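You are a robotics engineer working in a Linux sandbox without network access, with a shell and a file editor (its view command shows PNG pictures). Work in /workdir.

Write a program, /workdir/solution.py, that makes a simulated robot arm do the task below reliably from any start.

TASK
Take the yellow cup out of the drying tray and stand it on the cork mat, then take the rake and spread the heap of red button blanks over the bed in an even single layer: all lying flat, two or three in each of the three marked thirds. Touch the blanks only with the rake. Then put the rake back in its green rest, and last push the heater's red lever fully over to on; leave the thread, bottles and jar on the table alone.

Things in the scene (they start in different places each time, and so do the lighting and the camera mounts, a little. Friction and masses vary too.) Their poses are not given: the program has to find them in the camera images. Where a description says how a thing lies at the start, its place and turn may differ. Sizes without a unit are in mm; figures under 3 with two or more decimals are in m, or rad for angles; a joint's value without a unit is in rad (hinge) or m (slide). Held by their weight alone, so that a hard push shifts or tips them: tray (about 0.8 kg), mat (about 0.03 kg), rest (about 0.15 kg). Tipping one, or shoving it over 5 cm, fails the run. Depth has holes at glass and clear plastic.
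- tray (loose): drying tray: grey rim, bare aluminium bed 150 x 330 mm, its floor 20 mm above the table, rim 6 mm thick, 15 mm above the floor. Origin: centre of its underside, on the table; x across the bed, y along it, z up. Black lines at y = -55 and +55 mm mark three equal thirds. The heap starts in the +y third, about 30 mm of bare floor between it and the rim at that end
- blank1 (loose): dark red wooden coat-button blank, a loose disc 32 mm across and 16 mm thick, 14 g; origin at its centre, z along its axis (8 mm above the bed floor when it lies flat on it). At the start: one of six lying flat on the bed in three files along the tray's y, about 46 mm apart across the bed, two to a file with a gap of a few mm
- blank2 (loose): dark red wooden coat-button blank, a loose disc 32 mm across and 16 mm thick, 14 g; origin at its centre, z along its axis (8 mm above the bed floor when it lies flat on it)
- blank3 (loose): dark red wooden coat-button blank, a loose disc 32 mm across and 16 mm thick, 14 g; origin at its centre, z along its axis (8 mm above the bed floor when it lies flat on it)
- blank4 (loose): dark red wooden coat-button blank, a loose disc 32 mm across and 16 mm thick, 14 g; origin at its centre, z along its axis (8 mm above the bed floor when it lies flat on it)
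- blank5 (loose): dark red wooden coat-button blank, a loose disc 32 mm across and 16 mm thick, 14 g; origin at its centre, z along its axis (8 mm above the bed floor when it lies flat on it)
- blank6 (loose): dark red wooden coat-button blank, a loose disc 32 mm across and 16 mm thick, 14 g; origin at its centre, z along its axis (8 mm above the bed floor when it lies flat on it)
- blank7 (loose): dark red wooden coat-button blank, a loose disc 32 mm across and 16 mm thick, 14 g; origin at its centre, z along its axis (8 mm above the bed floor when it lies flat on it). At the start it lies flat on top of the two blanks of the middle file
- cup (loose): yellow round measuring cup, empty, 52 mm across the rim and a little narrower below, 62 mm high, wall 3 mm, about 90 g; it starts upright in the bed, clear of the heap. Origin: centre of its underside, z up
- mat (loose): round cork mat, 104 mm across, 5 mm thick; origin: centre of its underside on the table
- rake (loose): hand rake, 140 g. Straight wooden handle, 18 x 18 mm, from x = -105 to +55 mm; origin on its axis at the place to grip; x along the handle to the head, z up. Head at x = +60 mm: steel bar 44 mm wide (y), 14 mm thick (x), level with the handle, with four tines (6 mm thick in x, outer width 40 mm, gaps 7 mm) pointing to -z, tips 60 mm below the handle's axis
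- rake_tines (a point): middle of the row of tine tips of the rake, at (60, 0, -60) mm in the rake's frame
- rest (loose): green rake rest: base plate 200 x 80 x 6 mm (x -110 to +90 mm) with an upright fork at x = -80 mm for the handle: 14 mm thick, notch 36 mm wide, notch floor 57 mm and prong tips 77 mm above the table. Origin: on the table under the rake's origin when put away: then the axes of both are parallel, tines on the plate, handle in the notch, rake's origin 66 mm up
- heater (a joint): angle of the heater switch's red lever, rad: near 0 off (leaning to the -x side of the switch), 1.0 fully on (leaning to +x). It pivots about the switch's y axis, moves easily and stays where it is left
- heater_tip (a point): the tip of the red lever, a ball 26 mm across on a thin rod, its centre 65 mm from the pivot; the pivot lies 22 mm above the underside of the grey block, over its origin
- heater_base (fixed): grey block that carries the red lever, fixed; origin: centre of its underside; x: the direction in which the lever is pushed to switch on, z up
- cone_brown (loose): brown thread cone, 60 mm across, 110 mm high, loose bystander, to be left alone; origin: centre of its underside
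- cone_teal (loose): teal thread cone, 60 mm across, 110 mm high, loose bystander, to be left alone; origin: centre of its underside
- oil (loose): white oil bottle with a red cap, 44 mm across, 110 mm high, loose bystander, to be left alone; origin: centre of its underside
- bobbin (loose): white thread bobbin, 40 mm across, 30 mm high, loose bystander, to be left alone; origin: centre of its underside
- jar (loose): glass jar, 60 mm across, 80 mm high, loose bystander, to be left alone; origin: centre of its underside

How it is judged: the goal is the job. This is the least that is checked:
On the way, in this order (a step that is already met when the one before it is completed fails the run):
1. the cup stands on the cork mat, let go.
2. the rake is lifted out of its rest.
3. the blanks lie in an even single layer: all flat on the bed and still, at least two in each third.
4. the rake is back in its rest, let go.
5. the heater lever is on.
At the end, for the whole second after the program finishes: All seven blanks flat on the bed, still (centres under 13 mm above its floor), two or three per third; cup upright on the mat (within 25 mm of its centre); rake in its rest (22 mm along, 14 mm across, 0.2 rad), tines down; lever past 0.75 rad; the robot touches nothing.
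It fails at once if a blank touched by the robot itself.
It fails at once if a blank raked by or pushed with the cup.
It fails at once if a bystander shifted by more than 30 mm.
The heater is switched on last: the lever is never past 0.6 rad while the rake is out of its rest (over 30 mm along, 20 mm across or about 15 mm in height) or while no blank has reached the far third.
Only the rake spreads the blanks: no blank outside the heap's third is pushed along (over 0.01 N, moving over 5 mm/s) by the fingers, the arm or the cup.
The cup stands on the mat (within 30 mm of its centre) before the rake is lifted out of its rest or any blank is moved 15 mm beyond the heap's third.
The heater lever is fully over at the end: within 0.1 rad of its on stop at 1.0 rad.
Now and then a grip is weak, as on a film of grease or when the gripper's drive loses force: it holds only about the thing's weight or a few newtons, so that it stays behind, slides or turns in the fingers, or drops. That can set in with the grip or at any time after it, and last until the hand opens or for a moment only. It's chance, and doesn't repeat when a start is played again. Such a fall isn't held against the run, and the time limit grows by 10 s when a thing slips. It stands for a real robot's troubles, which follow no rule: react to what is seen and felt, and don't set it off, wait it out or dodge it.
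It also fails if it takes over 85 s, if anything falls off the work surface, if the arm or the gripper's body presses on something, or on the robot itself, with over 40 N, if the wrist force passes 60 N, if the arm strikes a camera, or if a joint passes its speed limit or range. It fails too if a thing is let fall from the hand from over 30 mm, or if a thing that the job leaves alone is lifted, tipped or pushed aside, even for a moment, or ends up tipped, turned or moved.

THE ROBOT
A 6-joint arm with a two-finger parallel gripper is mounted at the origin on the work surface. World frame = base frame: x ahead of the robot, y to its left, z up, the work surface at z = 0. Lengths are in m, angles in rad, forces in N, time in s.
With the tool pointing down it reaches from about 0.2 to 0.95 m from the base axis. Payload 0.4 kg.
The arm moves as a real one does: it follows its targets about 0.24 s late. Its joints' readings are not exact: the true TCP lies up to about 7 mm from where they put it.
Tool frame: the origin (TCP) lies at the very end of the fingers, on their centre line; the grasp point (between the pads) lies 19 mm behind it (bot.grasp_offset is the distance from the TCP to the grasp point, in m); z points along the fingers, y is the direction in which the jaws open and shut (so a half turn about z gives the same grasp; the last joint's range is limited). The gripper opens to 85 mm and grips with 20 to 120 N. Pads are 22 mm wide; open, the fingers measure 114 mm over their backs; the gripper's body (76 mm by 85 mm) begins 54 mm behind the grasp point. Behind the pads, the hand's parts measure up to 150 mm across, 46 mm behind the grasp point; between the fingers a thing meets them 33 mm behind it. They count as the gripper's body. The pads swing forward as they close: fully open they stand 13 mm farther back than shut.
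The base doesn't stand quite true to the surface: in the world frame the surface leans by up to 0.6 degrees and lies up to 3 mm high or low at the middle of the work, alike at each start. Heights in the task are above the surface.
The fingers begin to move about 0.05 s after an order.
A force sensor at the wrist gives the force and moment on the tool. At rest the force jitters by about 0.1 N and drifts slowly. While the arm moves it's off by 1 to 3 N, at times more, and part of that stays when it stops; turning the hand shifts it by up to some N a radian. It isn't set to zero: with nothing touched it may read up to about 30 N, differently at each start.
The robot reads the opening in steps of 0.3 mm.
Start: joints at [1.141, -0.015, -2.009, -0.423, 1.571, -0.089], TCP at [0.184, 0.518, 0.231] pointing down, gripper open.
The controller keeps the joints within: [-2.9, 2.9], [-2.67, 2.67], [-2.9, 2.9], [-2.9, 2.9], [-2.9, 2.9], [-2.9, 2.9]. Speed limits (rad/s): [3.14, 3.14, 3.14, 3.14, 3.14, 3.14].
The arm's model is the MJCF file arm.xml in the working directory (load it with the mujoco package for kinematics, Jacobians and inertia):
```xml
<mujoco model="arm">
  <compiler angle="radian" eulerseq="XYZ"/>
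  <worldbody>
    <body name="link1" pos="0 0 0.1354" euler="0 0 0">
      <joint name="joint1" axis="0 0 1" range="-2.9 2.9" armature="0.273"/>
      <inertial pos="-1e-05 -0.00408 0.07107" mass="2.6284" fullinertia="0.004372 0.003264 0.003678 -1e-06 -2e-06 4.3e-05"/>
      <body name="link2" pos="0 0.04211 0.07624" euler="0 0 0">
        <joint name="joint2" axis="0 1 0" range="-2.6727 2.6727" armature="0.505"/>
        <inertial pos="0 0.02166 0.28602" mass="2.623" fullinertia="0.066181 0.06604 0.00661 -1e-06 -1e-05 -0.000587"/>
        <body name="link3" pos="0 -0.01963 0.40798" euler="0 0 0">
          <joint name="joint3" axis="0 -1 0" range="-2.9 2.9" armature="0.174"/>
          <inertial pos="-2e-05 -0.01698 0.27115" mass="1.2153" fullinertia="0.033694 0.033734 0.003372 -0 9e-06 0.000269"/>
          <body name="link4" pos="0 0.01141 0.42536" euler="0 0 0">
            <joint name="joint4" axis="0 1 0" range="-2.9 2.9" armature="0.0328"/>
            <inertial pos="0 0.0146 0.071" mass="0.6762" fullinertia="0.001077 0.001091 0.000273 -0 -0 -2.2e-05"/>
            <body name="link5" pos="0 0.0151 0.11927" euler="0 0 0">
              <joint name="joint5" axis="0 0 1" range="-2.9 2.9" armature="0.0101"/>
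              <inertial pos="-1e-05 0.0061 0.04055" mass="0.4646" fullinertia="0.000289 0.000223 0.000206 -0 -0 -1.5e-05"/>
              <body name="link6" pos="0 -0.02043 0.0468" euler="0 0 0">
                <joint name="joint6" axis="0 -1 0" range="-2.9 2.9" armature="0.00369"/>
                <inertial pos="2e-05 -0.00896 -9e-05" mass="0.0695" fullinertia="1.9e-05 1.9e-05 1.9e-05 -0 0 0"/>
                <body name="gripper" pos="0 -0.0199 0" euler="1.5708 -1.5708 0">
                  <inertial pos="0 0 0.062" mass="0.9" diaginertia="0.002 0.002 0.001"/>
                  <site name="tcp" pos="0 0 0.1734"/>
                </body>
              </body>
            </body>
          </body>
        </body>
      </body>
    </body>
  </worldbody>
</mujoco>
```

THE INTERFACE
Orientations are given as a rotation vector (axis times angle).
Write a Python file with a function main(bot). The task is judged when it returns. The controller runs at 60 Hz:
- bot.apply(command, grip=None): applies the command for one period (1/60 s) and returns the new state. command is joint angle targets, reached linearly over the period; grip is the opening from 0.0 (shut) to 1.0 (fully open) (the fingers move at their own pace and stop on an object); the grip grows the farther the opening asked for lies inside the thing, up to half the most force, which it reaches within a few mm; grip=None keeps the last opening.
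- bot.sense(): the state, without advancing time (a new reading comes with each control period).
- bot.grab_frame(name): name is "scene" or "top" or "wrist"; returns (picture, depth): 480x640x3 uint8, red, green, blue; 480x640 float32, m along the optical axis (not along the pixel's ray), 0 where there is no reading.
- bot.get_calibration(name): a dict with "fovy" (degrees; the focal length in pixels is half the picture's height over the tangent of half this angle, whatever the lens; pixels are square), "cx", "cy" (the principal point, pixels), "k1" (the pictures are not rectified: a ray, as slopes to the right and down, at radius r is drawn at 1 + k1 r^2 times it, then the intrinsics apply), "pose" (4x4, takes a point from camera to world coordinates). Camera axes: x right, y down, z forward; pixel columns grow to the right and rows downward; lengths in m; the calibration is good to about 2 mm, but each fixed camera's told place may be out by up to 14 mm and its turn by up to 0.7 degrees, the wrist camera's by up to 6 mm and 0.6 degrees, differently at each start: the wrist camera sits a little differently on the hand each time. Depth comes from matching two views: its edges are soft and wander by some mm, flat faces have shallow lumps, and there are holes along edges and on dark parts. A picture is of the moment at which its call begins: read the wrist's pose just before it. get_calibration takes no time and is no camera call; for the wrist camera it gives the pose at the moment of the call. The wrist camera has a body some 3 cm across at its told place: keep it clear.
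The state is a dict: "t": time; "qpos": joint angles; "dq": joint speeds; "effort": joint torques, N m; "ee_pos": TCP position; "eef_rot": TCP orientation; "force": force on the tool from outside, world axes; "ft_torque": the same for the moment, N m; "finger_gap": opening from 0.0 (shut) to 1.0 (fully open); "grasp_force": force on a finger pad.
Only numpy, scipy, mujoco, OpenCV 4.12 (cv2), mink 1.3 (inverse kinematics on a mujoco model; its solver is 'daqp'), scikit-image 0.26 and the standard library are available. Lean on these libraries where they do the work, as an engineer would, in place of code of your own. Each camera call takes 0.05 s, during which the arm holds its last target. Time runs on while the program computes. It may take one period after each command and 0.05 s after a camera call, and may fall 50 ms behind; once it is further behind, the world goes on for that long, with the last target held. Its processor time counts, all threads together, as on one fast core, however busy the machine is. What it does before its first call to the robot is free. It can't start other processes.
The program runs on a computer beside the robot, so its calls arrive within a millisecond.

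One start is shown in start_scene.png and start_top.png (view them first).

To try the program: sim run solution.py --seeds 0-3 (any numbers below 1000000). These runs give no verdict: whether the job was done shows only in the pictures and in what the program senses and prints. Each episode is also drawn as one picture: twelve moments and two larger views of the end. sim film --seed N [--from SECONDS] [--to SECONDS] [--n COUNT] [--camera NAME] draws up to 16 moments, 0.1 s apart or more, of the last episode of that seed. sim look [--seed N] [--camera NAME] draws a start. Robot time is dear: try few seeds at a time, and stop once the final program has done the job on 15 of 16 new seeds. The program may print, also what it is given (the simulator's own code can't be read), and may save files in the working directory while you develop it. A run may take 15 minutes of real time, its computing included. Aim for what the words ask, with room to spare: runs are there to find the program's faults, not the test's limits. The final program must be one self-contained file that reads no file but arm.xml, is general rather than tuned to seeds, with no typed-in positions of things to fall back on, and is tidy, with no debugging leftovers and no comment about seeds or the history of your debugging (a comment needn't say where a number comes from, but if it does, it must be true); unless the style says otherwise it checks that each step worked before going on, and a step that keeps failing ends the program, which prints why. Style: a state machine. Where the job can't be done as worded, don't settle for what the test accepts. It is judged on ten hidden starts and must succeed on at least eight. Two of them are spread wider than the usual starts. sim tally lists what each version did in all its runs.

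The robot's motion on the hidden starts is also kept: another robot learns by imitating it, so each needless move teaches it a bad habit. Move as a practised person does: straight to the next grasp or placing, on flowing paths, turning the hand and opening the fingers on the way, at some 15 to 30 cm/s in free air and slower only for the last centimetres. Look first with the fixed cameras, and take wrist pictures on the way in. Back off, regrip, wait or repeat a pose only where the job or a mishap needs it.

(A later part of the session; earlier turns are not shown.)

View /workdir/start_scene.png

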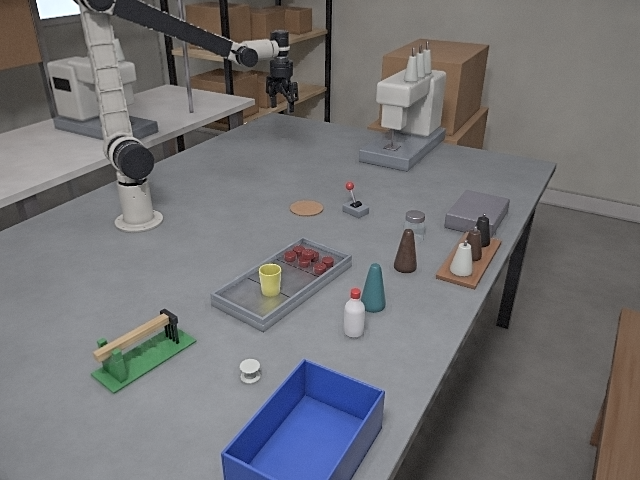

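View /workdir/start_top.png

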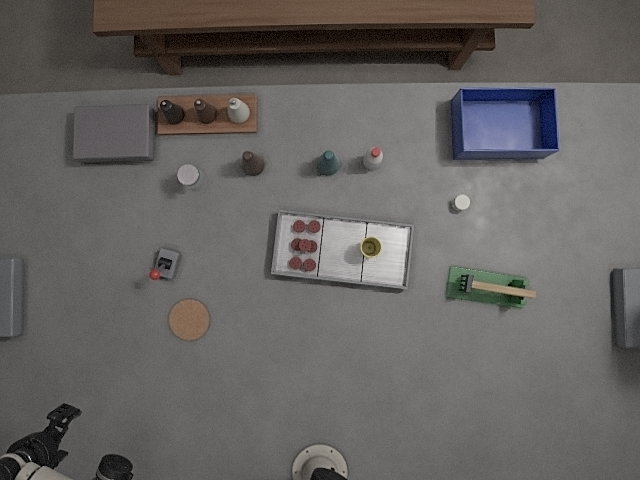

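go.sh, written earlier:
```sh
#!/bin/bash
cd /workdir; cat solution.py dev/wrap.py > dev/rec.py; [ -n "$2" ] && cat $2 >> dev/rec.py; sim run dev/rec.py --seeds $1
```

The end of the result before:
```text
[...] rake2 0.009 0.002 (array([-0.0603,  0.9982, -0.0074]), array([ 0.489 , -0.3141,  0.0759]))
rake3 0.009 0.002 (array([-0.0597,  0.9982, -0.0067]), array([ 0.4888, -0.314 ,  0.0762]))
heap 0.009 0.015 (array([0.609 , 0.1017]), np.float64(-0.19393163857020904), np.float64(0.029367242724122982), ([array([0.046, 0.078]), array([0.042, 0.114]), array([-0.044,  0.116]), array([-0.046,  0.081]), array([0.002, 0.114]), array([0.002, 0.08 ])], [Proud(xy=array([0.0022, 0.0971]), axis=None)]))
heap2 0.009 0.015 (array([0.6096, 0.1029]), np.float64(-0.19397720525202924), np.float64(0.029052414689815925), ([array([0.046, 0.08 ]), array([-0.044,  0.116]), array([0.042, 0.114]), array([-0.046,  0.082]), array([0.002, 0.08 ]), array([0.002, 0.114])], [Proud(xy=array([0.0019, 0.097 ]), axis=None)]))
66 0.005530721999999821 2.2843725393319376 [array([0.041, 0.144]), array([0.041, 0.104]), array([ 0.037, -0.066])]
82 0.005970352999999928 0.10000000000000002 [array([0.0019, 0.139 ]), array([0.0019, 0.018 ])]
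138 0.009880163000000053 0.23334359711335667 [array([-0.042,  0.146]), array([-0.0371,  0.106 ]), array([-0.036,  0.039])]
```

```bash
cd /workdir; dev/go.sh 1
```

```text
seed 1: ran (5.12 s)
  peaks (forces smoothed over 0.04 s; joint_speed as a share of its limit): {'wrist_N': 1.62, 'joint_speed': 0.17}
  printed:
    Stopped: missed the cup.
    done at 3.7 /workdir/data/r24777_125.pkl
seed 1 drawn, picture: /workdir/pics/film_5_1.png
1 run
```

```bash
cd /workdir; cat > dev/tr.py <<'E'
from off import *
log,fr=load(sys.argv[1]);a,b,k=float(sys.argv[2]),float(sys.argv[3]),int(sys.argv[4])
d=S.mujoco.MjData(S.ARM_MODEL);prev=None
for s,c,g in log[::k]:
    if a<=s['t']<=b:
        d.qpos[:]=c;S.mujoco.mj_kinematics(S.ARM_MODEL,d)
        print('%.2f'%s['t'],(s['ee_pos']*1e3).round(1),((d.site_xpos[0]-s['ee_pos'])*1e3).round(1),'F',(s['force']-log[0][0]['force']).round(1),'T',(s['ft_torque']-log[0][0]['ft_torque']).round(3),'gap %.1f cmd %.1f gf %.1f'%(s['finger_gap']*85,g*85,s['grasp_force']))
E
cat > dev/fr.py <<'E'
from off import *
log,fr=load(sys.argv[1]);a,b=float(sys.argv[2]),float(sys.argv[3]);ims=[]
for n,s,c,im,d in fr:
    if a<=s['t']<=b:
        i=cv2.resize(im[...,::-1],(480,360));cv2.putText(i,'%.2f'%s['t'],(5,20),0,.7,(0,255,255),2);ims.append(i)
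ims=ims[:20]
while len(ims)%4: ims.append(0*ims[0])
cv2.imwrite('/workdir/pics/a.png',np.vstack([np.hstack(ims[i:i+4]) for i in range(0,len(ims),4)]))
E
python3 dev/tr.py r24777 2.4 9 2; python3 dev/fr.py r24777 0 9
```

View /workdir/pics/a.png

```text
2.42 [574.4 157.5 139.9] [ 40.8 -36.1 -10.6] F [ 0.2 -1.2  1.1] T [ 0.006 -0.013  0.006] gap 85.0 cmd 85.0 gf 0.0
2.45 [580.8 151.2 138.4] [ 37.6 -32.6  -9.9] F [ 0.  -1.4  0.4] T [-0.01  -0.024  0.01 ] gap 85.0 cmd 85.0 gf 0.0
2.48 [586.8 145.2 137. ] [ 33.9 -28.8  -9. ] F [ 1.3  0.4 -0.7] T [-0.005 -0.019  0.001] gap 85.0 cmd 85.0 gf 0.0
2.57 [599.9 132.7 133.8] [ 22.8 -18.1  -6.3] F [ 0.8  0.1 -1.2] T [-0.048 -0.049  0.   ] gap 85.0 cmd 85.0 gf 0.0
2.60 [604.1 128.9 132.8] [ 18.7 -14.6  -5.5] F [-0.1  0.6  0.4] T [-0.05  -0.04   0.005] gap 85.0 cmd 85.0 gf 0.0
2.63 [607.8 125.8 131.9] [ 13.2 -10.4  -4.7] F [0.7 0.2 0.6] T [-0.022 -0.027  0.015] gap 85.0 cmd 85.0 gf 0.0
2.67 [610.9 123.1 131.1] [ 6.9 -5.7 -3.9] F [ 0.5 -0.   1.3] T [-0.037 -0.04   0.005] gap 85.0 cmd 85.0 gf 0.0
2.70 [613.4 120.9 130.4] [ 1.3 -1.6 -3.6] F [ 0.7 -1.1  0.7] T [-0.046 -0.054  0.003] gap 85.0 cmd 85.0 gf 0.0
2.73 [615.1 119.4 129.7] [-3.5  1.9 -4. ] F [ 0.3 -0.6  0.3] T [-0.051 -0.053  0.018] gap 85.0 cmd 85.0 gf 0.0
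2.77 [616.  118.5 129.2] [-7.3  4.5 -5.2] F [ 0.2 -0.2  0.2] T [-0.049 -0.048  0.006] gap 85.0 cmd 85.0 gf 0.0
2.80 [616.1 118.3 128.8] [-9.7  6.2 -7.3] F [-0.3 -0.2 -0.3] T [-0.04   0.001  0.014] gap 85.0 cmd 85.0 gf 0.0
2.83 [616.3 118.7 128.9] [-11.4   6.7 -10.4] F [ 0.2  0.5 -0.2] T [ 0.001 -0.016  0.015] gap 85.0 cmd 85.0 gf 0.0
2.87 [616.5 119.  129. ] [-12.3   6.9 -13.7] F [ 1.  -0.1  1. ] T [-0.071 -0.075  0.008] gap 85.0 cmd 85.0 gf 0.0
2.90 [615.6 119.7 127.9] [-11.7   6.4 -15.5] F [-0.1  0.4  0.8] T [-0.018 -0.043  0.004] gap 85.0 cmd 85.0 gf 0.0
2.93 [613.9 120.6 126.1] [-10.1   5.5 -16. ] F [-0.5  0.2  0.9] T [-0.002  0.001  0.006] gap 85.0 cmd 85.0 gf 0.0
2.97 [612.1 121.5 124.2] [ -8.3   4.6 -15.5] F [-0.9  0.2  0.1] T [-0.006 -0.003 -0.001] gap 85.0 cmd 85.0 gf 0.0
3.00 [610.6 122.4 122.4] [ -6.8   3.7 -14.4] F [-0.9 -0.2 -0.1] T [-0.007  0.016  0.006] gap 85.0 cmd 85.0 gf 0.0
3.03 [609.4 123.3 120.5] [ -5.6   2.8 -12.7] F [ 0.5 -0.1  0.2] T [ 0.002 -0.007 -0.007] gap 85.0 cmd 85.0 gf 0.0
3.07 [608.2 124.2 118.5] [ -4.4   2.  -10.7] F [-0.5  0.2 -0.1] T [-0.    -0.006  0.007] gap 85.0 cmd 85.0 gf 0.0
3.10 [607.2 125.  116.5] [-3.4  1.2 -8.7] F [-0.3  0.  -0.5] T [-0.002  0.004  0.011] gap 85.0 cmd 85.0 gf 0.0
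3.13 [606.2 125.7 114.7] [-2.5  0.4 -6.9] F [-0.6  0.3  0.2] T [-0.008  0.006  0.007] gap 85.0 cmd 85.0 gf 0.0
3.17 [605.5 126.4 113.2] [-1.7 -0.2 -5.4] F [-0.   0.3 -0.1] T [0.004 0.003 0.002] gap 85.0 cmd 85.0 gf 0.0
3.20 [605. 127. 112.] [-1.2 -0.9 -4.3] F [ 0.7  0.2 -0.8] T [ 0.001 -0.005  0.003] gap 85.0 cmd 85.0 gf 0.0
3.23 [604.5 127.7 111.1] [-0.8 -1.5 -3.3] F [ 0.4  0.6 -0.8] T [ 0.004 -0.002  0.003] gap 85.0 cmd 85.0 gf 0.0
3.27 [604.2 128.7 110.4] [-0.4 -2.5 -2.6] F [-0.   2.1 -0.6] T [0.139 0.026 0.007] gap 85.0 cmd 38.0 gf 0.0
3.30 [604.1 128.1 109.9] [-0.3 -2.  -2.1] F [-0.2  0.3 -0.2] T [-0.011  0.     0.006] gap 83.7 cmd 38.0 gf 0.0
3.33 [604.1 127.7 109.5] [-0.3 -1.6 -1.7] F [-0.4  0.2 -0.3] T [-0.01  -0.014  0.011] gap 79.6 cmd 38.0 gf 0.0
3.37 [604.  127.4 109.1] [-0.3 -1.3 -1.4] F [-0.5  0.2 -0.2] T [-0.001 -0.007  0.006] gap 75.0 cmd 38.0 gf 0.0
3.40 [604.  127.1 108.9] [-0.2 -1.  -1.1] F [-0.1  0.   0.2] T [-0.001 -0.012  0.003] gap 70.7 cmd 38.0 gf 0.0
3.43 [604.  126.8 108.6] [-0.2 -0.6 -0.9] F [0.  0.3 0.4] T [-0.002 -0.003  0.007] gap 66.1 cmd 38.0 gf 0.0
3.47 [604.1 126.4 108.5] [-0.3 -0.3 -0.7] F [-0.1  0.3  0.3] T [ 0.001 -0.014  0.004] gap 61.2 cmd 38.0 gf 0.0
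3.50 [604.1 126.  108.3] [-0.3  0.1 -0.6] F [-0.1  0.5 -0.2] T [-0.001 -0.011  0.012] gap 56.3 cmd 38.0 gf 0.0
3.53 [604.1 125.6 108.2] [-0.3  0.6 -0.5] F [-0.6  0.6 -0.2] T [-0.012 -0.006  0.003] gap 51.4 cmd 38.0 gf 0.0
3.57 [604.2 124.8 108.2] [-0.4  1.3 -0.4] F [-0.3 -0.4 -1. ] T [-0.063 -0.009  0.008] gap 46.3 cmd 38.0 gf 0.0
3.60 [604.1 125.4 108.1] [-0.3  0.7 -0.3] F [ 0.2  0.3 -0.9] T [-0.003 -0.006  0.001] gap 41.2 cmd 38.0 gf 0.0
3.63 [604. 126. 108.] [-0.2  0.1 -0.3] F [ 0.4  0.3 -0.9] T [ 0.003 -0.005  0.013] gap 38.4 cmd 38.0 gf 0.0
3.67 [604.  125.9 108. ] [-0.2  0.2 -0.2] F [-0.1  0.3 -0.5] T [-0.013 -0.004  0.   ] gap 37.9 cmd 38.0 gf 0.0
3.70 [604.  125.8 107.9] [-0.2  0.4 -0.2] F [ 0.1  0.1 -0.5] T [-0.012 -0.005  0.005] gap 37.9 cmd 38.0 gf 0.0
```

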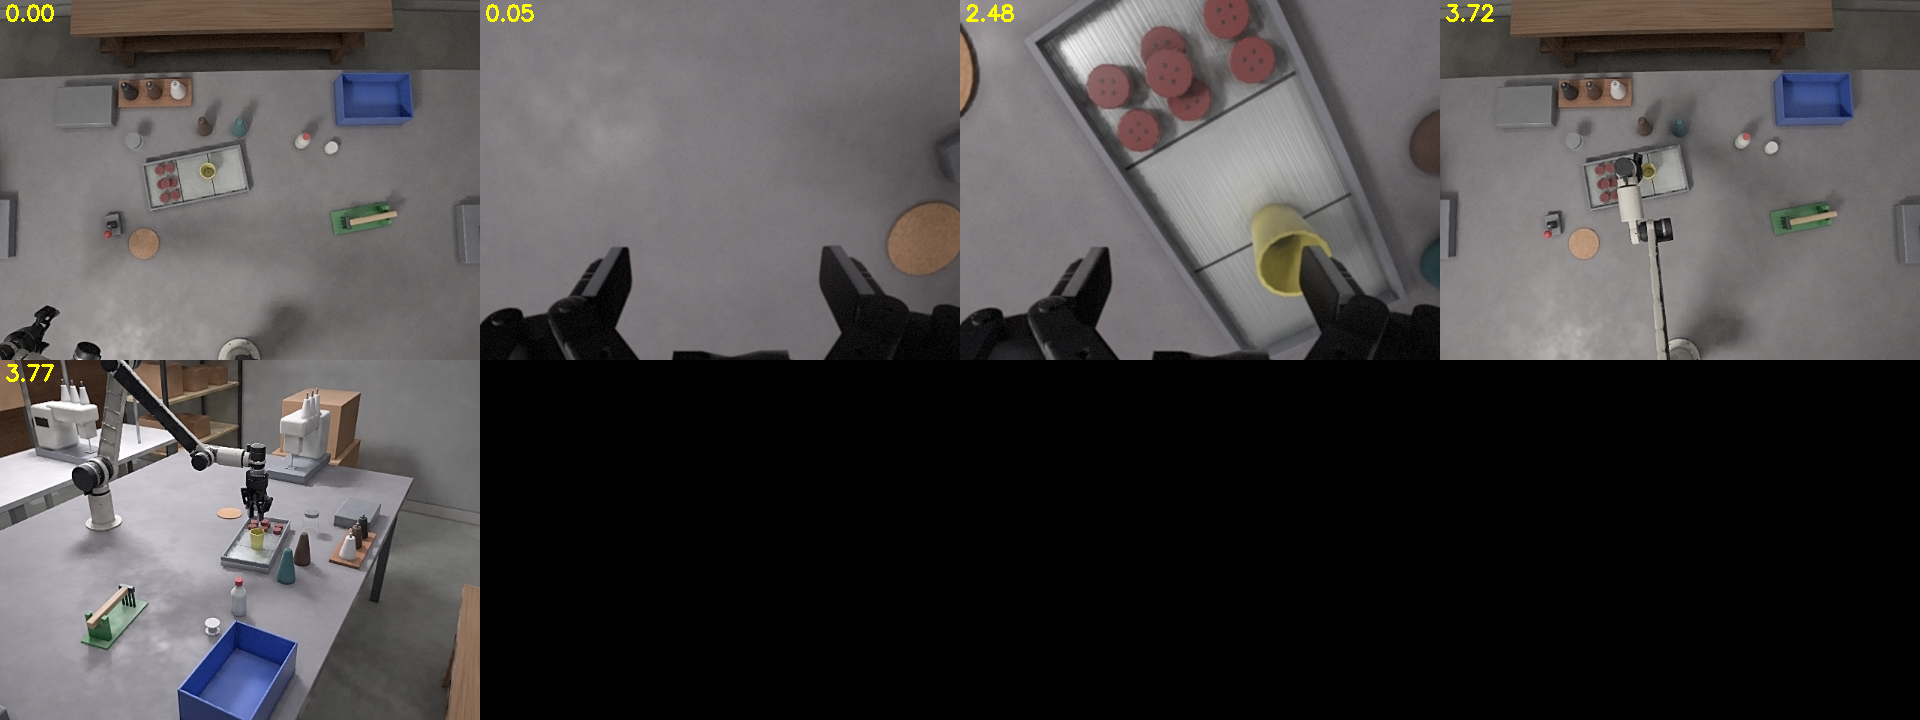

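```bash
cd /workdir; python3 - <<'E'
s=open('solution.py').read()
def rep(a,b):
    global s
    assert s.count(a)==1,(s.count(a),a); s=s.replace(a,b)
rep('''    def table_z(self, xy):''','''    def hide_hand(self, hand):
        """Drop the fingers and the fringe around them, where their depth spills over."""
        local = cv2.transform(self.xyz, np.linalg.inv(hand)[:3])
        fingers = self.valid & (local[..., 2] < 0) & (np.abs(local[..., 0]) < 0.04) & ~self.tan & ~self.yellow
        fingers = cv2.morphologyEx(fingers.astype(np.uint8), cv2.MORPH_OPEN, np.ones((3, 3)))
        free = cv2.dilate(fingers, np.ones((9, 9))) == 0
        for mask in (self.valid, self.red, self.tan, self.yellow, self.green):
            mask &= free

    def table_z(self, xy):''')
rep('''        picture = self.wrist.take()
        self.table''','''        picture = self.wrist.take()
        picture.hide_hand(self.hand)
        self.table''')
rep('''calibrate_on_fingers(self.picture(), self.hand, self.arm.gap)''','''calibrate_on_fingers(self.wrist.take(), self.arm.frame, self.arm.gap)''')
rep('''    def register(self, shift):
        """Move the top camera's layout to agree with the wrist camera."""
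        self.mat, self.ball = self.mat + shift, self.ball + shift
        self.rake[:2, 3] += shift
        self.bed.centre = self.bed.centre + shift
        self.obstacles.points[:, :2] += shift
        self.registered = True
''','''    def register(self, picture):
        """Shift the top camera's layout so that its tray lies where the wrist camera sees it."""
        before = self.bed.centre
        if not self.bed.align(picture):
            return None
        shift = self.bed.centre - before
        self.cup, self.mat, self.ball = self.cup + shift, self.mat + shift, self.ball + shift
        self.rake[:2, 3] += shift
        self.obstacles.points[:, :2] += shift
        return shift
''')
rep('''        self.registered = False
''','')
rep('''
        def find(picture):
            cup = find_cup(picture, self.cup)
            if cup is not None and not self.registered:
                self.register(cup[:2] - self.cup)
                self.bed.observe(picture)
            return cup

        cup = self.sight(find, 0.05)
''','''        self.sight(self.register, 0.15)
        arm.steer(pose(self.cup, self.table + rim + 0.04, yaw), 0.07)
        cup = self.sight(lambda picture: find_cup(picture, self.cup), 0.05)
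''')
rep('''self.to_tray(rim), half)) < 0.03]''','''self.to_tray(rim), half)) < 0.04]''')
open('solution.py','w').write(s)
E
dev/go.sh 1
```

```text
seed 1: ran (13.5 s)
  peaks (forces smoothed over 0.04 s; joint_speed as a share of its limit): {'wrist_N': 4.03, 'joint_speed': 0.27}
  printed:
    cup [0.39658261 0.31433435 0.07279092] [0.39518652 0.31536063 0.01095573]
    Traceback (most recent call last):
      File "/workdir/dev/rec.py", line 1036, in main
        try: _main(r)
             ~~~~~^^^
      File "/workdir/dev/rec.py", line 1016, in main
        Job(bot).run()
        ~~~~~~~~~~~~^^
      File "/workdir/dev/rec.py", line 762, in run
        state = state()
      File "/workdir/dev/rec.py", line 941, in spread
        arm.run(lambda: distance(arm.state["ee_pos"], arm.goal) < 0.22)
        ~~~~~~~^^^^^^^^^^^^^^^^^^^^^^^^^^^^^^^^^^^^^^^^^^^^^^^^^^^^^^^^
      File "/workdir/dev/rec.py", line 239, in run
        self.step()
        ~~~~~~~~~^^
      File "/workdir/dev/rec.py", line 231, in step
        self.guard()
        ~~~~~~~~~~^^
      File "/workdir/dev/rec.py", line 808, in guard
        raise Slip("it is gone from the fingers")
    program.Slip: it is gone from the fingers
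    
    done at 12.1 /workdir/data/r24852_920.pkl
seed 1 drawn, picture: /workdir/pics/film_6_1.png
1 run
```

```bash
cd /workdir; wc -l solution.py; python3 dev/tr.py r24852 2.4 19 6; python3 dev/fr.py r24852 0 19
```

View /workdir/pics/a.png

View /workdir/pics/film_6_1.png

```text
1018 solution.py
2.47 [582.  151.  134.3] [ 43.7 -45.3  -7.5] F [ 0.3 -0.5 -0.2] T [-0.007 -0.021  0.008] gap 85.0 cmd 85.0 gf 0.0
2.57 [601.9 128.3 131.2] [ 30.9 -32.3  -3.8] F [ 1.5 -3.4 -1.6] T [-0.36  -0.102  0.003] gap 85.0 cmd 85.0 gf 0.0
2.72 [621.9 106.6 129.4] [ 12.8 -16.9  -1.1] F [ 0.7 -1.2  0.5] T [-0.045 -0.039  0.013] gap 85.0 cmd 85.0 gf 0.0
2.82 [628.6  98.3 128.9] [  3.4 -12.2  -7.5] F [-0.1 -0.2  1. ] T [-0.019 -0.02   0.007] gap 85.0 cmd 85.0 gf 0.0
2.92 [631.   92.4 126.7] [ -0.   -7.5 -19.2] F [-1.  -0.5 -0.1] T [-0.023  0.021  0.007] gap 85.0 cmd 85.0 gf 0.0
3.02 [633.4  88.8 122.3] [ -2.5  -4.  -30.8] F [ 0.4 -0.1  0.9] T [-0.008 -0.029  0.   ] gap 85.0 cmd 85.0 gf 0.0
3.12 [633.1  86.9 110.8] [ -2.2  -2.  -35.2] F [ 0.9 -0.5  0.6] T [-0.006 -0.008 -0.001] gap 85.0 cmd 85.0 gf 0.0
3.22 [632.3  86.   96.1] [ -1.4  -1.1 -34.7] F [ 0.8  0.4 -0.7] T [-0.01  -0.006  0.002] gap 85.0 cmd 85.0 gf 0.0
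3.32 [632.   85.6  81.3] [ -1.1  -0.7 -27. ] F [-0.4  0.2 -0.8] T [ 0.005 -0.013  0.011] gap 85.0 cmd 85.0 gf 0.0
3.42 [631.5  85.4  68.5] [ -0.6  -0.5 -15.2] F [1.1 0.4 0.6] T [-0.002 -0.008  0.006] gap 85.0 cmd 85.0 gf 0.0
3.52 [631.1  85.2  60.5] [-0.2 -0.3 -7.1] F [-1.1  0.3 -0.4] T [-0.003 -0.006 -0.   ] gap 85.0 cmd 85.0 gf 0.0
3.62 [631.2  85.1  56.7] [-0.2 -0.2 -3.4] F [ 0.5  0.2 -0.9] T [-0.011 -0.011  0.006] gap 85.0 cmd 38.0 gf 0.0
3.72 [631.2  85.   55.1] [-0.3 -0.1 -1.8] F [ 0.2  0.3 -0.4] T [-0.009 -0.004  0.006] gap 77.4 cmd 38.0 gf 0.0
3.82 [631.2  85.   54.3] [-0.3 -0.1 -1. ] F [ 0.3  0.6 -0.6] T [-0.017  0.     0.011] gap 63.6 cmd 38.0 gf 0.0
3.92 [631.3  85.   54.1] [-0.4 -0.2 -0.8] F [-6.9 -0.2 13.8] T [-0.056  0.947  0.002] gap 49.0 cmd 38.0 gf 54.1
4.02 [631.6  85.1  54.3] [-0.7 -0.3 -0.9] F [-0.2  0.4  2.2] T [-0.002  0.086  0.013] gap 48.7 cmd 38.0 gf 62.2
4.12 [631.6  85.1  54.3] [-0.7 -0.3  2.9] F [-0.   0.5  2.1] T [-0.004  0.032  0.007] gap 48.7 cmd 38.0 gf 62.2
4.22 [631.5  85.1  54.3] [-0.6 -0.2 16.2] F [1.4 0.4 3.1] T [ 0.006 -0.251  0.01 ] gap 48.7 cmd 38.0 gf 62.3
4.32 [628.7  84.7  55.6] [ 0.8  1.5 31.4] F [ 0.5  0.  -3. ] T [-0.013  0.005  0.003] gap 48.7 cmd 38.0 gf 62.0
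4.42 [627.3  84.6  64.9] [-4.1  7.8 30.2] F [ 0.2 -0.3 -1.6] T [-0.017 -0.001  0.009] gap 48.7 cmd 38.0 gf 62.0
4.52 [626.7  86.1  78.3] [-16.6  19.   17.6] F [ 0.9 -0.  -0.5] T [-0.05  -0.004  0.004] gap 48.7 cmd 38.0 gf 62.0
4.62 [623.8  92.4  90. ] [-32.1  30.6   5.9] F [ 1.6 -0.4  0.4] T [-0.061 -0.095  0.004] gap 48.7 cmd 38.0 gf 62.0
4.72 [612.3 104.1  94.2] [-40.6  38.4   1.7] F [ 1.5 -1.3 -0.7] T [-0.046 -0.06   0.006] gap 48.7 cmd 38.0 gf 62.0
4.82 [595.5 119.9  95. ] [-43.9  42.1   0.9] F [-0.  -0.2 -1.7] T [-0.031 -0.016  0.001] gap 48.7 cmd 38.0 gf 62.0
4.92 [577.5 137.9  95.7] [-46.   43.7   0.2] F [-0.6  0.4 -1.8] T [-0.018 -0.018  0.003] gap 48.7 cmd 38.0 gf 62.0
5.02 [558.4 156.8  96.1] [-47.   44.2  -0.2] F [-0.3 -1.3  0.4] T [-0.003 -0.015 -0.009] gap 48.7 cmd 38.0 gf 62.0
5.12 [538.7 176.2  96.3] [-47.4  44.4  -0.4] F [-0.1 -0.3 -1.3] T [-0.009 -0.012  0.004] gap 48.7 cmd 38.0 gf 62.0
5.22 [518.8 195.6  96.3] [-47.6  44.5  -0.4] F [ 0.2  1.2 -1.8] T [ 0.003 -0.007  0.007] gap 48.7 cmd 38.0 gf 62.0
5.32 [498.8 215.1  96.3] [-47.7  44.5  -0.4] F [-1.1 -0.2 -0.6] T [-0.    -0.015  0.007] gap 48.7 cmd 38.0 gf 62.0
5.42 [478.8 234.6  96.4] [-47.7  44.5  -0.5] F [-0.1 -0.5 -3. ] T [-0.011 -0.008  0.001] gap 48.7 cmd 38.0 gf 62.0
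5.52 [458.8 254.1  96.4] [-45.4  42.3  -0.5] F [-0.2  0.6  0.3] T [-0.005 -0.002  0.011] gap 48.7 cmd 38.0 gf 62.0
5.62 [439.1 273.3  96.3] [-37.8  34.9  -1.9] F [-0.5  1.5 -1.5] T [-0.007  0.003  0.006] gap 48.7 cmd 38.0 gf 62.0
5.77 [413.9 298.1  95.5] [-18.7  16.3 -11.7] F [-0.5  1.1 -1.4] T [0.034 0.055 0.002] gap 48.7 cmd 38.0 gf 62.0
5.87 [404.8 307.1  93.2] [ -9.6   8.1 -22.2] F [-0.2  0.5 -0.4] T [0.028 0.033 0.008] gap 48.7 cmd 38.0 gf 62.0
5.97 [399.8 312.1  85.8] [ -4.6   3.3 -28.3] F [-1.7  0.1 -1.4] T [0.022 0.023 0.005] gap 48.7 cmd 38.0 gf 62.0
6.07 [397.2 314.3  74.7] [ -2.    1.1 -27.7] F [ 0.7 -0.6  0.4] T [ 0.016 -0.    -0.003] gap 48.7 cmd 38.0 gf 62.0
6.17 [395.8 315.3  63. ] [ -0.7   0.1 -20.3] F [ 0.3  0.  -1.4] T [-0.003 -0.002  0.003] gap 48.7 cmd 38.0 gf 62.0
6.27 [395.3 315.5  53.6] [ -0.1  -0.2 -13.9] F [-0.2  0.4 -0.7] T [-0.001  0.     0.001] gap 48.7 cmd 38.0 gf 62.0
6.37 [395.3 315.5  47.1] [ -0.1  -0.2 -10.3] F [-0.5  0.4 -2.1] T [-0.005 -0.006  0.002] gap 48.7 cmd 38.0 gf 62.0
6.47 [395.6 315.2  42.4] [-0.4  0.2 -6.4] F [ 0.1  0.2 -1.7] T [-0.014 -0.008  0.008] gap 48.7 cmd 38.0 gf 62.0
6.57 [396.  314.5  39.2] [-0.8  0.8 -3.2] F [ 0.   0.8 -1.3] T [-0.009 -0.003  0.001] gap 48.7 cmd 38.0 gf 62.0
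6.67 [396.7 313.4  37.5] [-1.5  1.9 -1.5] F [ 0.3 -0.5 -0.6] T [-0.096 -0.047  0.003] gap 48.7 cmd 38.0 gf 62.1
6.77 [396.9 314.2  37.4] [-0.  -0.3  0. ] F [ 0.1 -0.8  3.1] T [-0.17   0.004  0.008] gap 48.7 cmd 70.0 gf 62.3
6.87 [395.9 315.3  36.9] [ 1.  -1.3  0.5] F [0.6 0.9 0.1] T [0.007 0.001 0.005] gap 59.3 cmd 70.0 gf 0.0
6.97 [396.  315.1  36.9] [ 0.9 -1.1  3.2] F [0.2 0.6 0.7] T [ 0.006 -0.019 -0.003] gap 69.8 cmd 70.0 gf 0.0
7.07 [396.2 314.3  36.9] [ 0.7 -0.4 14.8] F [ 0.7 -0.3 -0.3] T [-0.009 -0.015 -0.001] gap 70.1 cmd 70.0 gf 0.0
7.17 [395.4 313.3  40.1] [ 1.5  0.6 30.6] F [-0.4  1.2 -1. ] T [-0.008 -0.007  0.007] gap 70.1 cmd 70.0 gf 0.0
7.32 [395.  313.1  56.7] [ 1.9  0.5 37. ] F [-0.8 -0.9  0.1] T [-0.002 -0.003  0.008] gap 70.1 cmd 70.0 gf 0.0
7.42 [395.1 313.2  70.4] [ 2.5 -7.5 36.6] F [-0.  -0.1 -0.6] T [-0.006  0.002  0.008] gap 70.1 cmd 70.0 gf 0.0
7.52 [394.8 312.7  85.8] [  4.3 -23.3  22.8] F [-0.1  0.2  1. ] T [ 0.007 -0.027  0.006] gap 70.1 cmd 70.0 gf 0.0
7.62 [396.2 306.8  97.9] [  5.  -41.8  11.4] F [-1.2  1.3 -0.4] T [0.105 0.031 0.008] gap 70.1 cmd 70.0 gf 0.0
7.72 [398.7 292.8 104.9] [  4.9 -55.5   5. ] F [0.2 0.9 1.1] T [ 0.049 -0.001  0.009] gap 70.1 cmd 70.0 gf 0.0
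7.82 [400.9 271.9 108. ] [  5.2 -62.5   2.7] F [-1.8  1.2  2.7] T [ 0.015 -0.003  0.014] gap 70.1 cmd 70.0 gf 0.0
7.92 [403.5 247.2 109.7] [  5.  -65.7   1.7] F [-1.5 -0.6  1.4] T [ 0.006 -0.005  0.011] gap 70.1 cmd 70.0 gf 0.0
8.02 [406.3 220.7 110.9] [  4.8 -67.1   1.3] F [-0.8  2.1  1.6] T [-0.002 -0.006  0.009] gap 70.1 cmd 70.0 gf 0.0
8.12 [409.  193.4 111.8] [  4.5 -67.7   1.1] F [0.6 1.2 0.3] T [-0.004 -0.007  0.015] gap 70.1 cmd 70.0 gf 0.0
8.22 [411.7 165.7 112.6] [  4.2 -67.9   1. ] F [ 0.5  1.7 -2. ] T [-0.009 -0.004  0.023] gap 70.1 cmd 70.0 gf 0.0
8.32 [414.4 137.9 113.3] [  4.  -67.9   1. ] F [-1.1 -0.   0.1] T [-0.009 -0.017  0.009] gap 70.1 cmd 70.0 gf 0.0
8.42 [417.1 110.  114.1] [  3.8 -67.9   1.1] F [0.6 0.3 1.9] T [-0.017 -0.004  0.015] gap 70.1 cmd 70.0 gf 0.0
8.52 [419.8  82.1 114.8] [  3.6 -67.9   1.1] F [-1.   0.8 -0.1] T [-0.007 -0.014  0.023] gap 70.1 cmd 70.0 gf 0.0
8.62 [422.4  54.1 115.5] [  3.4 -67.8   1.1] F [ 0.6  1.9 -1.7] T [-0.01  -0.014  0.024] gap 70.1 cmd 70.0 gf 0.0
8.72 [424.6  26.2 115.8] [  3.6 -67.8   1.5] F [ 0.   0.1 -0.8] T [-0.01  -0.026  0.029] gap 70.1 cmd 70.0 gf 0.0
8.82 [425.5  -1.8 115.6] [  5.2 -67.7   2.4] F [ 0.5 -1.  -0.4] T [-0.014 -0.007  0.023] gap 70.1 cmd 70.0 gf 0.0
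8.92 [427.7 -29.5 116.4] [  5.4 -67.8   2.4] F [-2.1  1.  -0.9] T [-0.015 -0.015  0.04 ] gap 70.1 cmd 70.0 gf 0.0
9.02 [430.3 -57.3 117.2] [  5.4 -67.9   2.3] F [-0.7 -1.  -1.5] T [-0.017 -0.022  0.026] gap 70.1 cmd 70.0 gf 0.0
9.12 [432.8 -85.  118. ] [  5.3 -68.1   2.2] F [-0.5  0.3  0.7] T [-0.017 -0.01   0.031] gap 70.1 cmd 70.0 gf 0.0
9.22 [ 435.4 -112.8  118.9] [  5.2 -68.2   2.1] F [0.8 0.5 1.2] T [-0.019 -0.016  0.04 ] gap 70.1 cmd 70.0 gf 0.0
9.32 [ 437.9 -140.6  119.7] [  5.1 -68.3   2. ] F [ 0.6  0.4 -0.6] T [-0.011 -0.02   0.031] gap 70.1 cmd 70.0 gf 0.0
9.42 [ 440.5 -168.4  120.5] [  5.  -68.4   1.9] F [-0.6  1.2 -0.8] T [-0.021 -0.021  0.036] gap 70.1 cmd 70.0 gf 0.0
9.52 [ 443.  -196.2  121.3] [  4.9 -68.5   1.8] F [-0.8  0.5 -0.1] T [-0.009 -0.026  0.041] gap 70.1 cmd 70.0 gf 0.0
9.62 [ 445.6 -224.   122.1] [  4.8 -68.5   1.8] F [-1.2  0.1  0.8] T [-0.017 -0.021  0.039] gap 70.1 cmd 70.0 gf 0.0
9.72 [ 448.1 -251.8  122.9] [  4.7 -68.6   1.7] F [ 0.2 -0.1  0.6] T [-0.01  -0.022  0.048] gap 70.1 cmd 70.0 gf 0.0
9.82 [ 450.6 -279.7  123.7] [  4.7 -68.6   1.6] F [ 2.1 -0.1  1.9] T [-0.018 -0.028  0.042] gap 70.1 cmd 70.0 gf 0.0
9.92 [ 453.2 -307.6  124.5] [  4.6 -68.6   1.6] F [-0.3  1.  -0.3] T [-0.018 -0.021  0.037] gap 70.1 cmd 70.0 gf 0.0
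10.02 [ 455.7 -335.4  125.3] [  4.4 -67.3   1.5] F [ 0.3  1.4 -0.6] T [-0.008 -0.028  0.047] gap 70.1 cmd 70.0 gf 0.0
10.12 [ 458.2 -363.1  126.1] [  3.7 -59.9   1.2] F [ 1.  -0.6  1.6] T [-0.028 -0.035  0.043] gap 70.1 cmd 70.0 gf 0.0
10.22 [ 459.5 -389.3  126.8] [  3.4 -44.6   0.8] F [ 0.9 -1.7  2.1] T [-0.041 -0.059  0.057] gap 70.1 cmd 70.0 gf 0.0
10.37 [ 461.3 -416.8  127.4] [  0.3 -17.6  -0.2] F [ 0.8 -0.7  0.8] T [-0.055 -0.047  0.052] gap 64.2 cmd 45.0 gf 0.0
10.47 [ 461.7 -426.2  127.5] [-3.3 -2.8 -6.6] F [ 0.7 -0.5  0.4] T [-0.067 -0.054  0.058] gap 49.5 cmd 45.0 gf 0.0
10.57 [ 460.9 -428.9  125.9] [ -3.7   1.9 -18.5] F [ 0.2  0.5 -1. ] T [-0.025 -0.034  0.047] gap 44.9 cmd 45.0 gf 0.0
10.67 [ 460.9 -429.8  121.7] [ -3.6   2.9 -30.3] F [-0.3  0.1  0.9] T [-0.026 -0.033  0.053] gap 44.9 cmd 45.0 gf 0.0
10.77 [ 459.4 -428.6  110. ] [ -2.2   1.6 -34.4] F [-1.   1.1 -0.3] T [-0.001 -0.024  0.057] gap 44.9 cmd 45.0 gf 0.0
10.87 [ 458.6 -427.9   95.8] [ -1.4   0.9 -32.7] F [-1.4  0.6  0.6] T [-0.006 -0.028  0.053] gap 44.9 cmd 45.0 gf 0.0
10.97 [ 458.2 -427.5   81.6] [ -1.    0.5 -23.2] F [0.2 0.7 1.5] T [-0.004 -0.028  0.049] gap 44.9 cmd 45.0 gf 0.0
11.07 [ 457.9 -426.9   70.3] [ -0.7  -0.  -12.2] F [-1.   0.6  0.3] T [-0.012 -0.025  0.047] gap 44.9 cmd 45.0 gf 0.0
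11.17 [ 457.9 -426.6   63.7] [-0.7 -0.4 -5.6] F [ 0.1  0.1 -0.2] T [-0.008 -0.027  0.049] gap 44.9 cmd 45.0 gf 0.0
11.27 [ 457.9 -426.7   60.8] [-0.7 -0.3 -2.7] F [ 0.3  0.  -0.1] T [-0.016 -0.027  0.045] gap 44.9 cmd 4.0 gf 0.0
11.37 [ 457.7 -426.9   59.5] [-0.5 -0.1 -1.4] F [0.5 0.3 0.2] T [-0.009 -0.034  0.048] gap 31.7 cmd 4.0 gf 0.0
11.47 [ 457.5 -427.3   59. ] [-0.2  0.3 -0.9] F [-3.6  3.2  9.1] T [0.475 0.389 0.039] gap 17.1 cmd 4.0 gf 37.8
11.57 [ 457.8 -427.3   59.1] [-0.5  0.3 -1. ] F [0.1 0.3 1.8] T [0.041 0.008 0.048] gap 16.8 cmd 4.0 gf 61.2
11.67 [ 457.8 -427.3   59.1] [-0.6  0.3  2.9] F [ 0.1 -0.1  2.6] T [-0.002 -0.026  0.042] gap 16.8 cmd 4.0 gf 61.4
11.77 [ 457.7 -427.2   59. ] [-0.4  0.2 16.3] F [ 1.  -0.4  1.2] T [-0.082 -0.154  0.043] gap 17.6 cmd 4.0 gf 10.5
11.87 [ 456.2 -425.7   60.9] [ 1.  -1.3 33.8] F [-0.1  0.  -0.5] T [-0.014 -0.122  0.049] gap 17.9 cmd 4.0 gf 3.9
11.97 [ 455.2 -424.6   70.8] [ 2.  -2.3 44. ] F [ 1.2 -1.  -1. ] T [-0.002 -0.061  0.051] gap 17.9 cmd 4.0 gf 3.0
12.07 [ 455.4 -425.6   87.2] [ 1.9 -1.1 47.1] F [ 0.7  1.  -1.1] T [-0.026 -0.031  0.052] gap 14.1 cmd 4.0 gf 0.0
```

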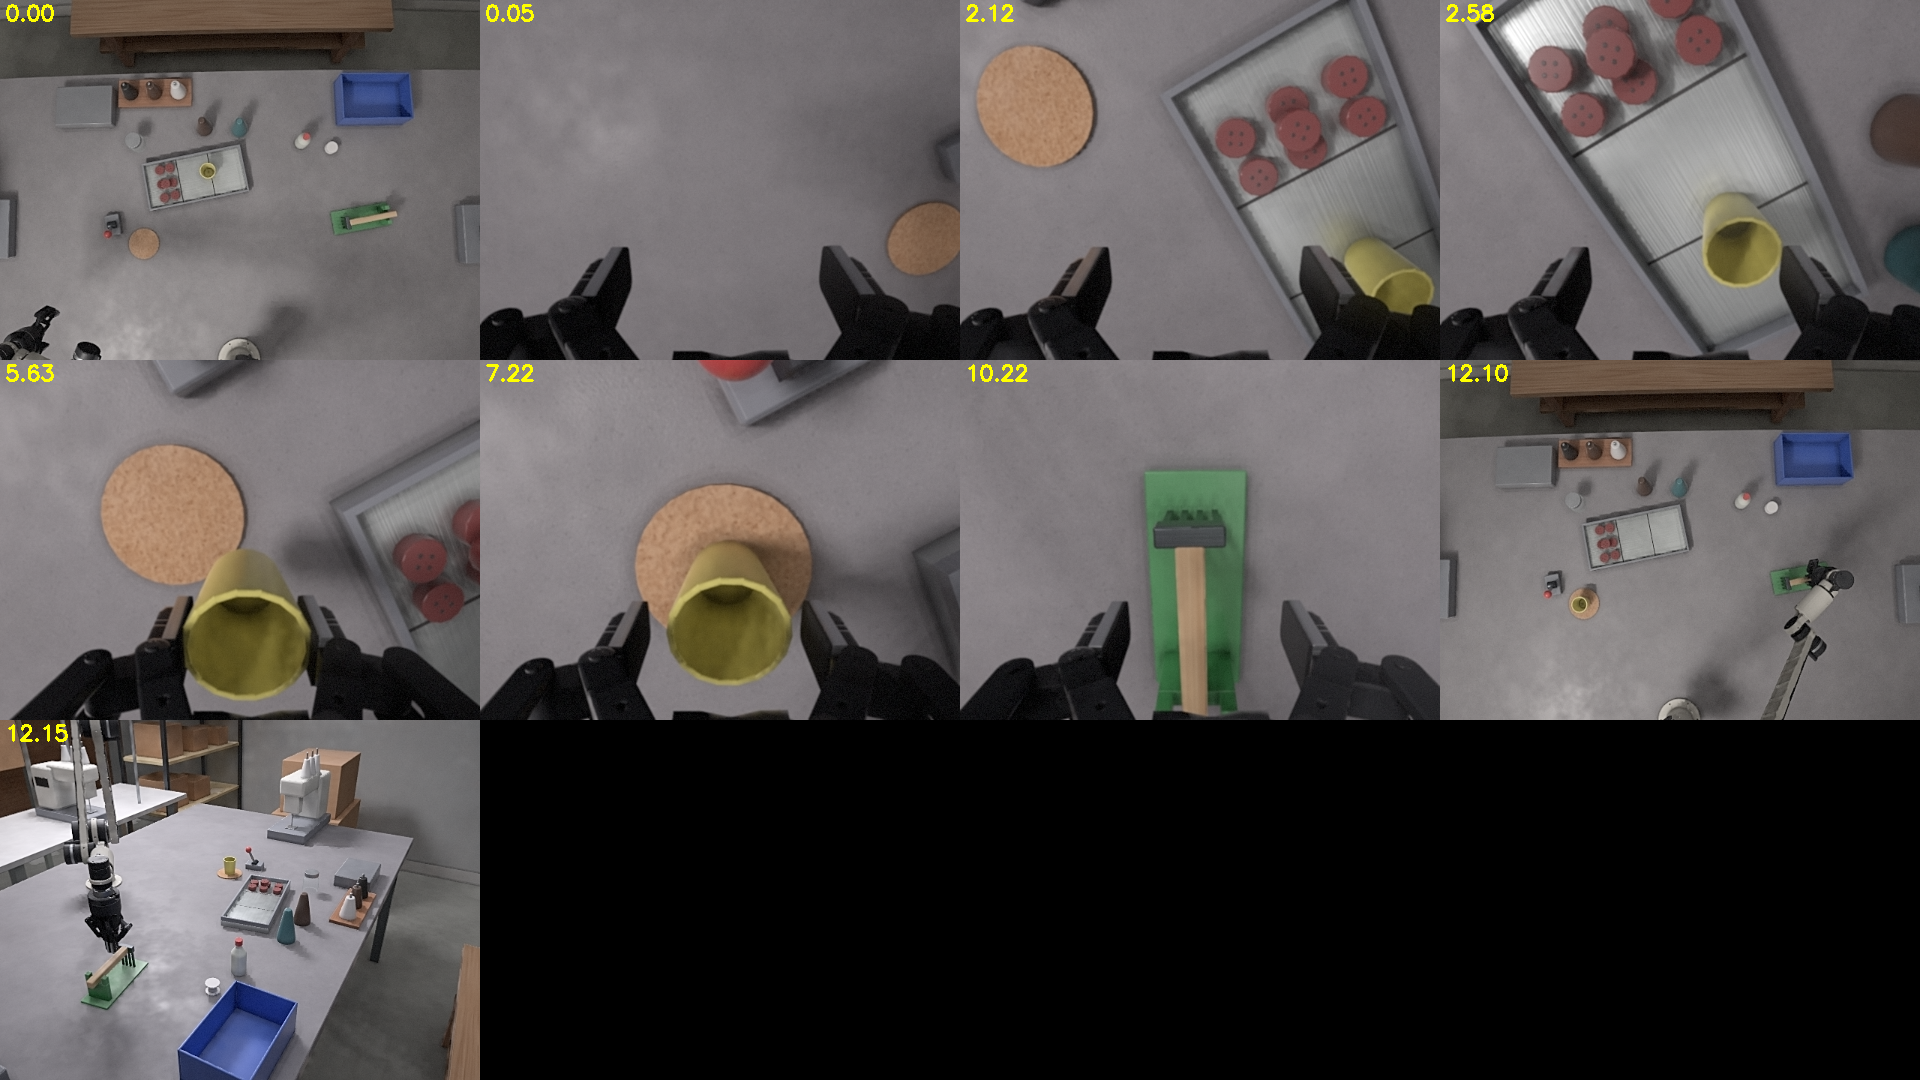

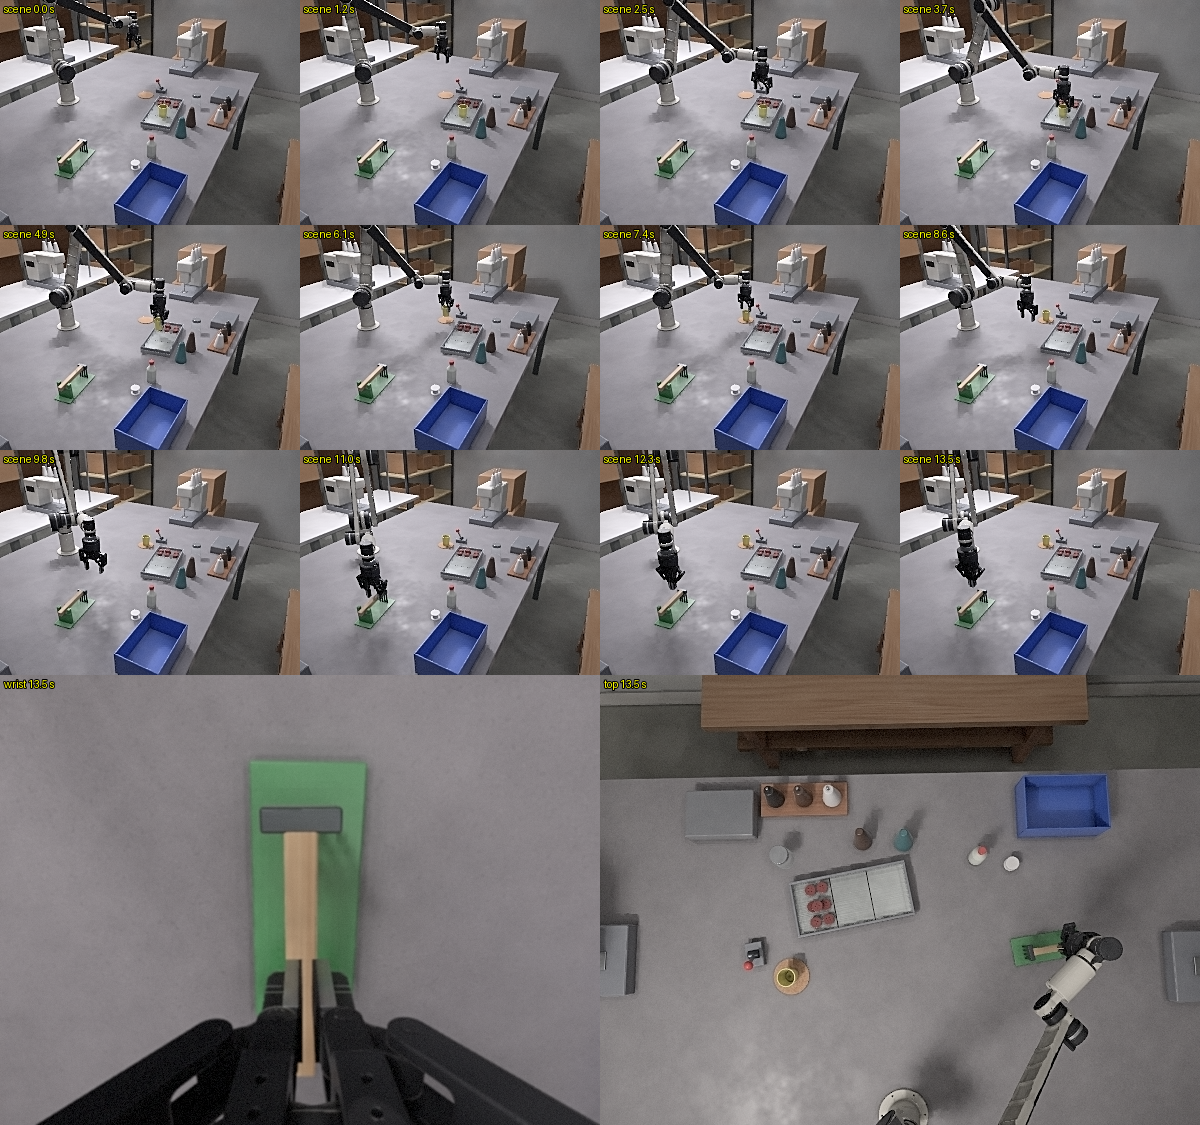

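```bash
cd /workdir; dev/go.sh 1-2
```

```text
seed 1: ran (35.3 s, 0.17 s of it while the program computed)
  peaks (forces smoothed over 0.04 s; joint_speed as a share of its limit): {'wrist_N': 33.42, 'joint_speed': 0.27}
  printed:
    cup [0.39696889 0.31466493 0.07274378] [0.39545919 0.31546831 0.01096905]
    14.8 [[-46.0, 116.0], [47.0, 115.0], [48.0, 80.0], [0.0, 116.0], [-2.0, 74.0], [-45.0, 72.0]] [Proud(xy=array([-0.00387907,  0.09672558]), axis=None)] [ 0.0002  0.0002 -0.0158]
    [[-44.0, 146.0], [-43.0, 106.0], [-39.0, -66.0]] 0.006
    18.6 [[48.0, 80.0], [-2.0, 76.0], [48.0, 114.0], [-40.0, -86.0], [-45.0, -117.0], [-46.0, -85.0]] [Proud(xy=array([-0.00278761,  0.10481416]), axis=None)] [ 0.0002  0.0003 -0.0158]
    [[-3.0, 147.0], [-3.0, 14.0]] 0.0215
    20.7 [[48.0, 76.0], [-2.0, 112.0], [46.0, 111.0], [-2.0, 75.0], [-2.0, 27.0], [-41.0, -87.0], [-45.0, -117.0]] [] [ 0.0002  0.0002 -0.0158]
    [[44.0, 141.0], [37.0, 101.0], [36.0, 39.0]] 0.006
    23.6 [[-2.0, 74.0], [-42.0, -88.0], [-40.0, -118.0], [55.0, -12.0], [0.0, 28.0], [44.0, 17.0], [-2.0, 112.0]] [] [ 0.0003  0.0002 -0.0158]
    rake [[ 1.0e+00  4.7e-03 -1.0e-04 -2.0e-04]
     [-4.7e-03  1.0e+00  0.0e+00 -2.0e-04]
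     [ 1.0e-04 -0.0e+00  1.0e+00 -2.0e-04]
     [ 0.0e+00  0.0e+00  0.0e+00  1.0e+00]]
    Switch(pivot=array([0.45981876, 0.41998117, 0.02808325]), forward=array([0.99382506, 0.11095834]), angle=np.float64(0.05282106071680298)) [0.43216205 0.41437904 0.08566128]
    stop True -0.0028801092112398937
    (Switch(pivot=array([0.4616041 , 0.41983551, 0.02807195]), forward=array([0.98789908, 0.15509808]), angle=np.float64(1.0059327708371693)), array([0.49296565, 0.4231784 , 0.08494987]))
    done at 33.8 /workdir/data/r24934_857.pkl
seed 2: ran (35.41 s, 0.06 s of it while the program computed)
  peaks (forces smoothed over 0.04 s; joint_speed as a share of its limit): {'wrist_N': 16.99, 'joint_speed': 0.22}
  printed:
    cup [0.48993435 0.24475658 0.0717337 ] [0.48825144 0.24634999 0.00949354]
    15.2 [[44.0, 80.0], [44.0, 114.0], [-45.0, 114.0], [-47.0, 79.0], [0.0, 115.0], [2.0, 80.0]] [Proud(xy=array([-0.00458182,  0.09470303]), axis=None)] [ 0.0007  0.0001 -0.016 ]
    [[-44.0, 144.0], [-44.0, 104.0], [-40.0, -66.0]] 0.006
    18.9 [[-59.0, -91.0], [44.0, 114.0], [44.0, 80.0], [0.0, 113.0], [2.0, 75.0], [-47.0, -117.0]] [Proud(xy=array([-0.00445833,  0.09001042]), axis=None)] [ 0.0003  0.0002 -0.016 ]
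    [[-4.0, 132.0], [-4.0, 13.0]] 0.0215
    21.2 [[44.0, 86.0], [-4.0, 29.0], [44.0, 114.0], [0.0, 116.0], [2.0, 80.0], [44.0, 52.0], [-47.0, -117.0]] [] [ 0.0004  0.0001 -0.0159]
    [[0.0, 146.0], [0.0, 19.0]] 0.006
    24.2 [[-16.0, -30.0], [-28.0, -86.0], [44.0, 82.0], [-59.0, -92.0], [-2.0, -2.0], [28.0, -10.0], [44.0, 113.0]] [] [ 0.0006  0.0002 -0.0159]
    rake [[ 9.999e-01  1.000e-02  1.600e-03 -7.000e-04]
     [-1.000e-02  1.000e+00 -0.000e+00 -2.000e-04]
     [-1.600e-03 -0.000e+00  1.000e+00 -0.000e+00]
     [ 0.000e+00  0.000e+00  0.000e+00  1.000e+00]]
    Switch(pivot=array([0.39371454, 0.4631037 , 0.02642076]), forward=array([0.87379548, 0.48629359]), angle=np.float64(0.143844977448099)) [0.37400166 0.45191965 0.0867148 ]
    stop True -0.005199713857552658
    (Switch(pivot=array([0.39427444, 0.46422592, 0.02576482]), forward=array([0.87424559, 0.48548394]), angle=np.float64(0.9909743929608911)), array([0.42157796, 0.47818432, 0.08298817]))
    done at 34.0 /workdir/data/r24946_858.pkl
seed 1 drawn, picture: /workdir/pics/film_8_1.png
seed 2 drawn, picture: /workdir/pics/film_8_2.png
2 run
```

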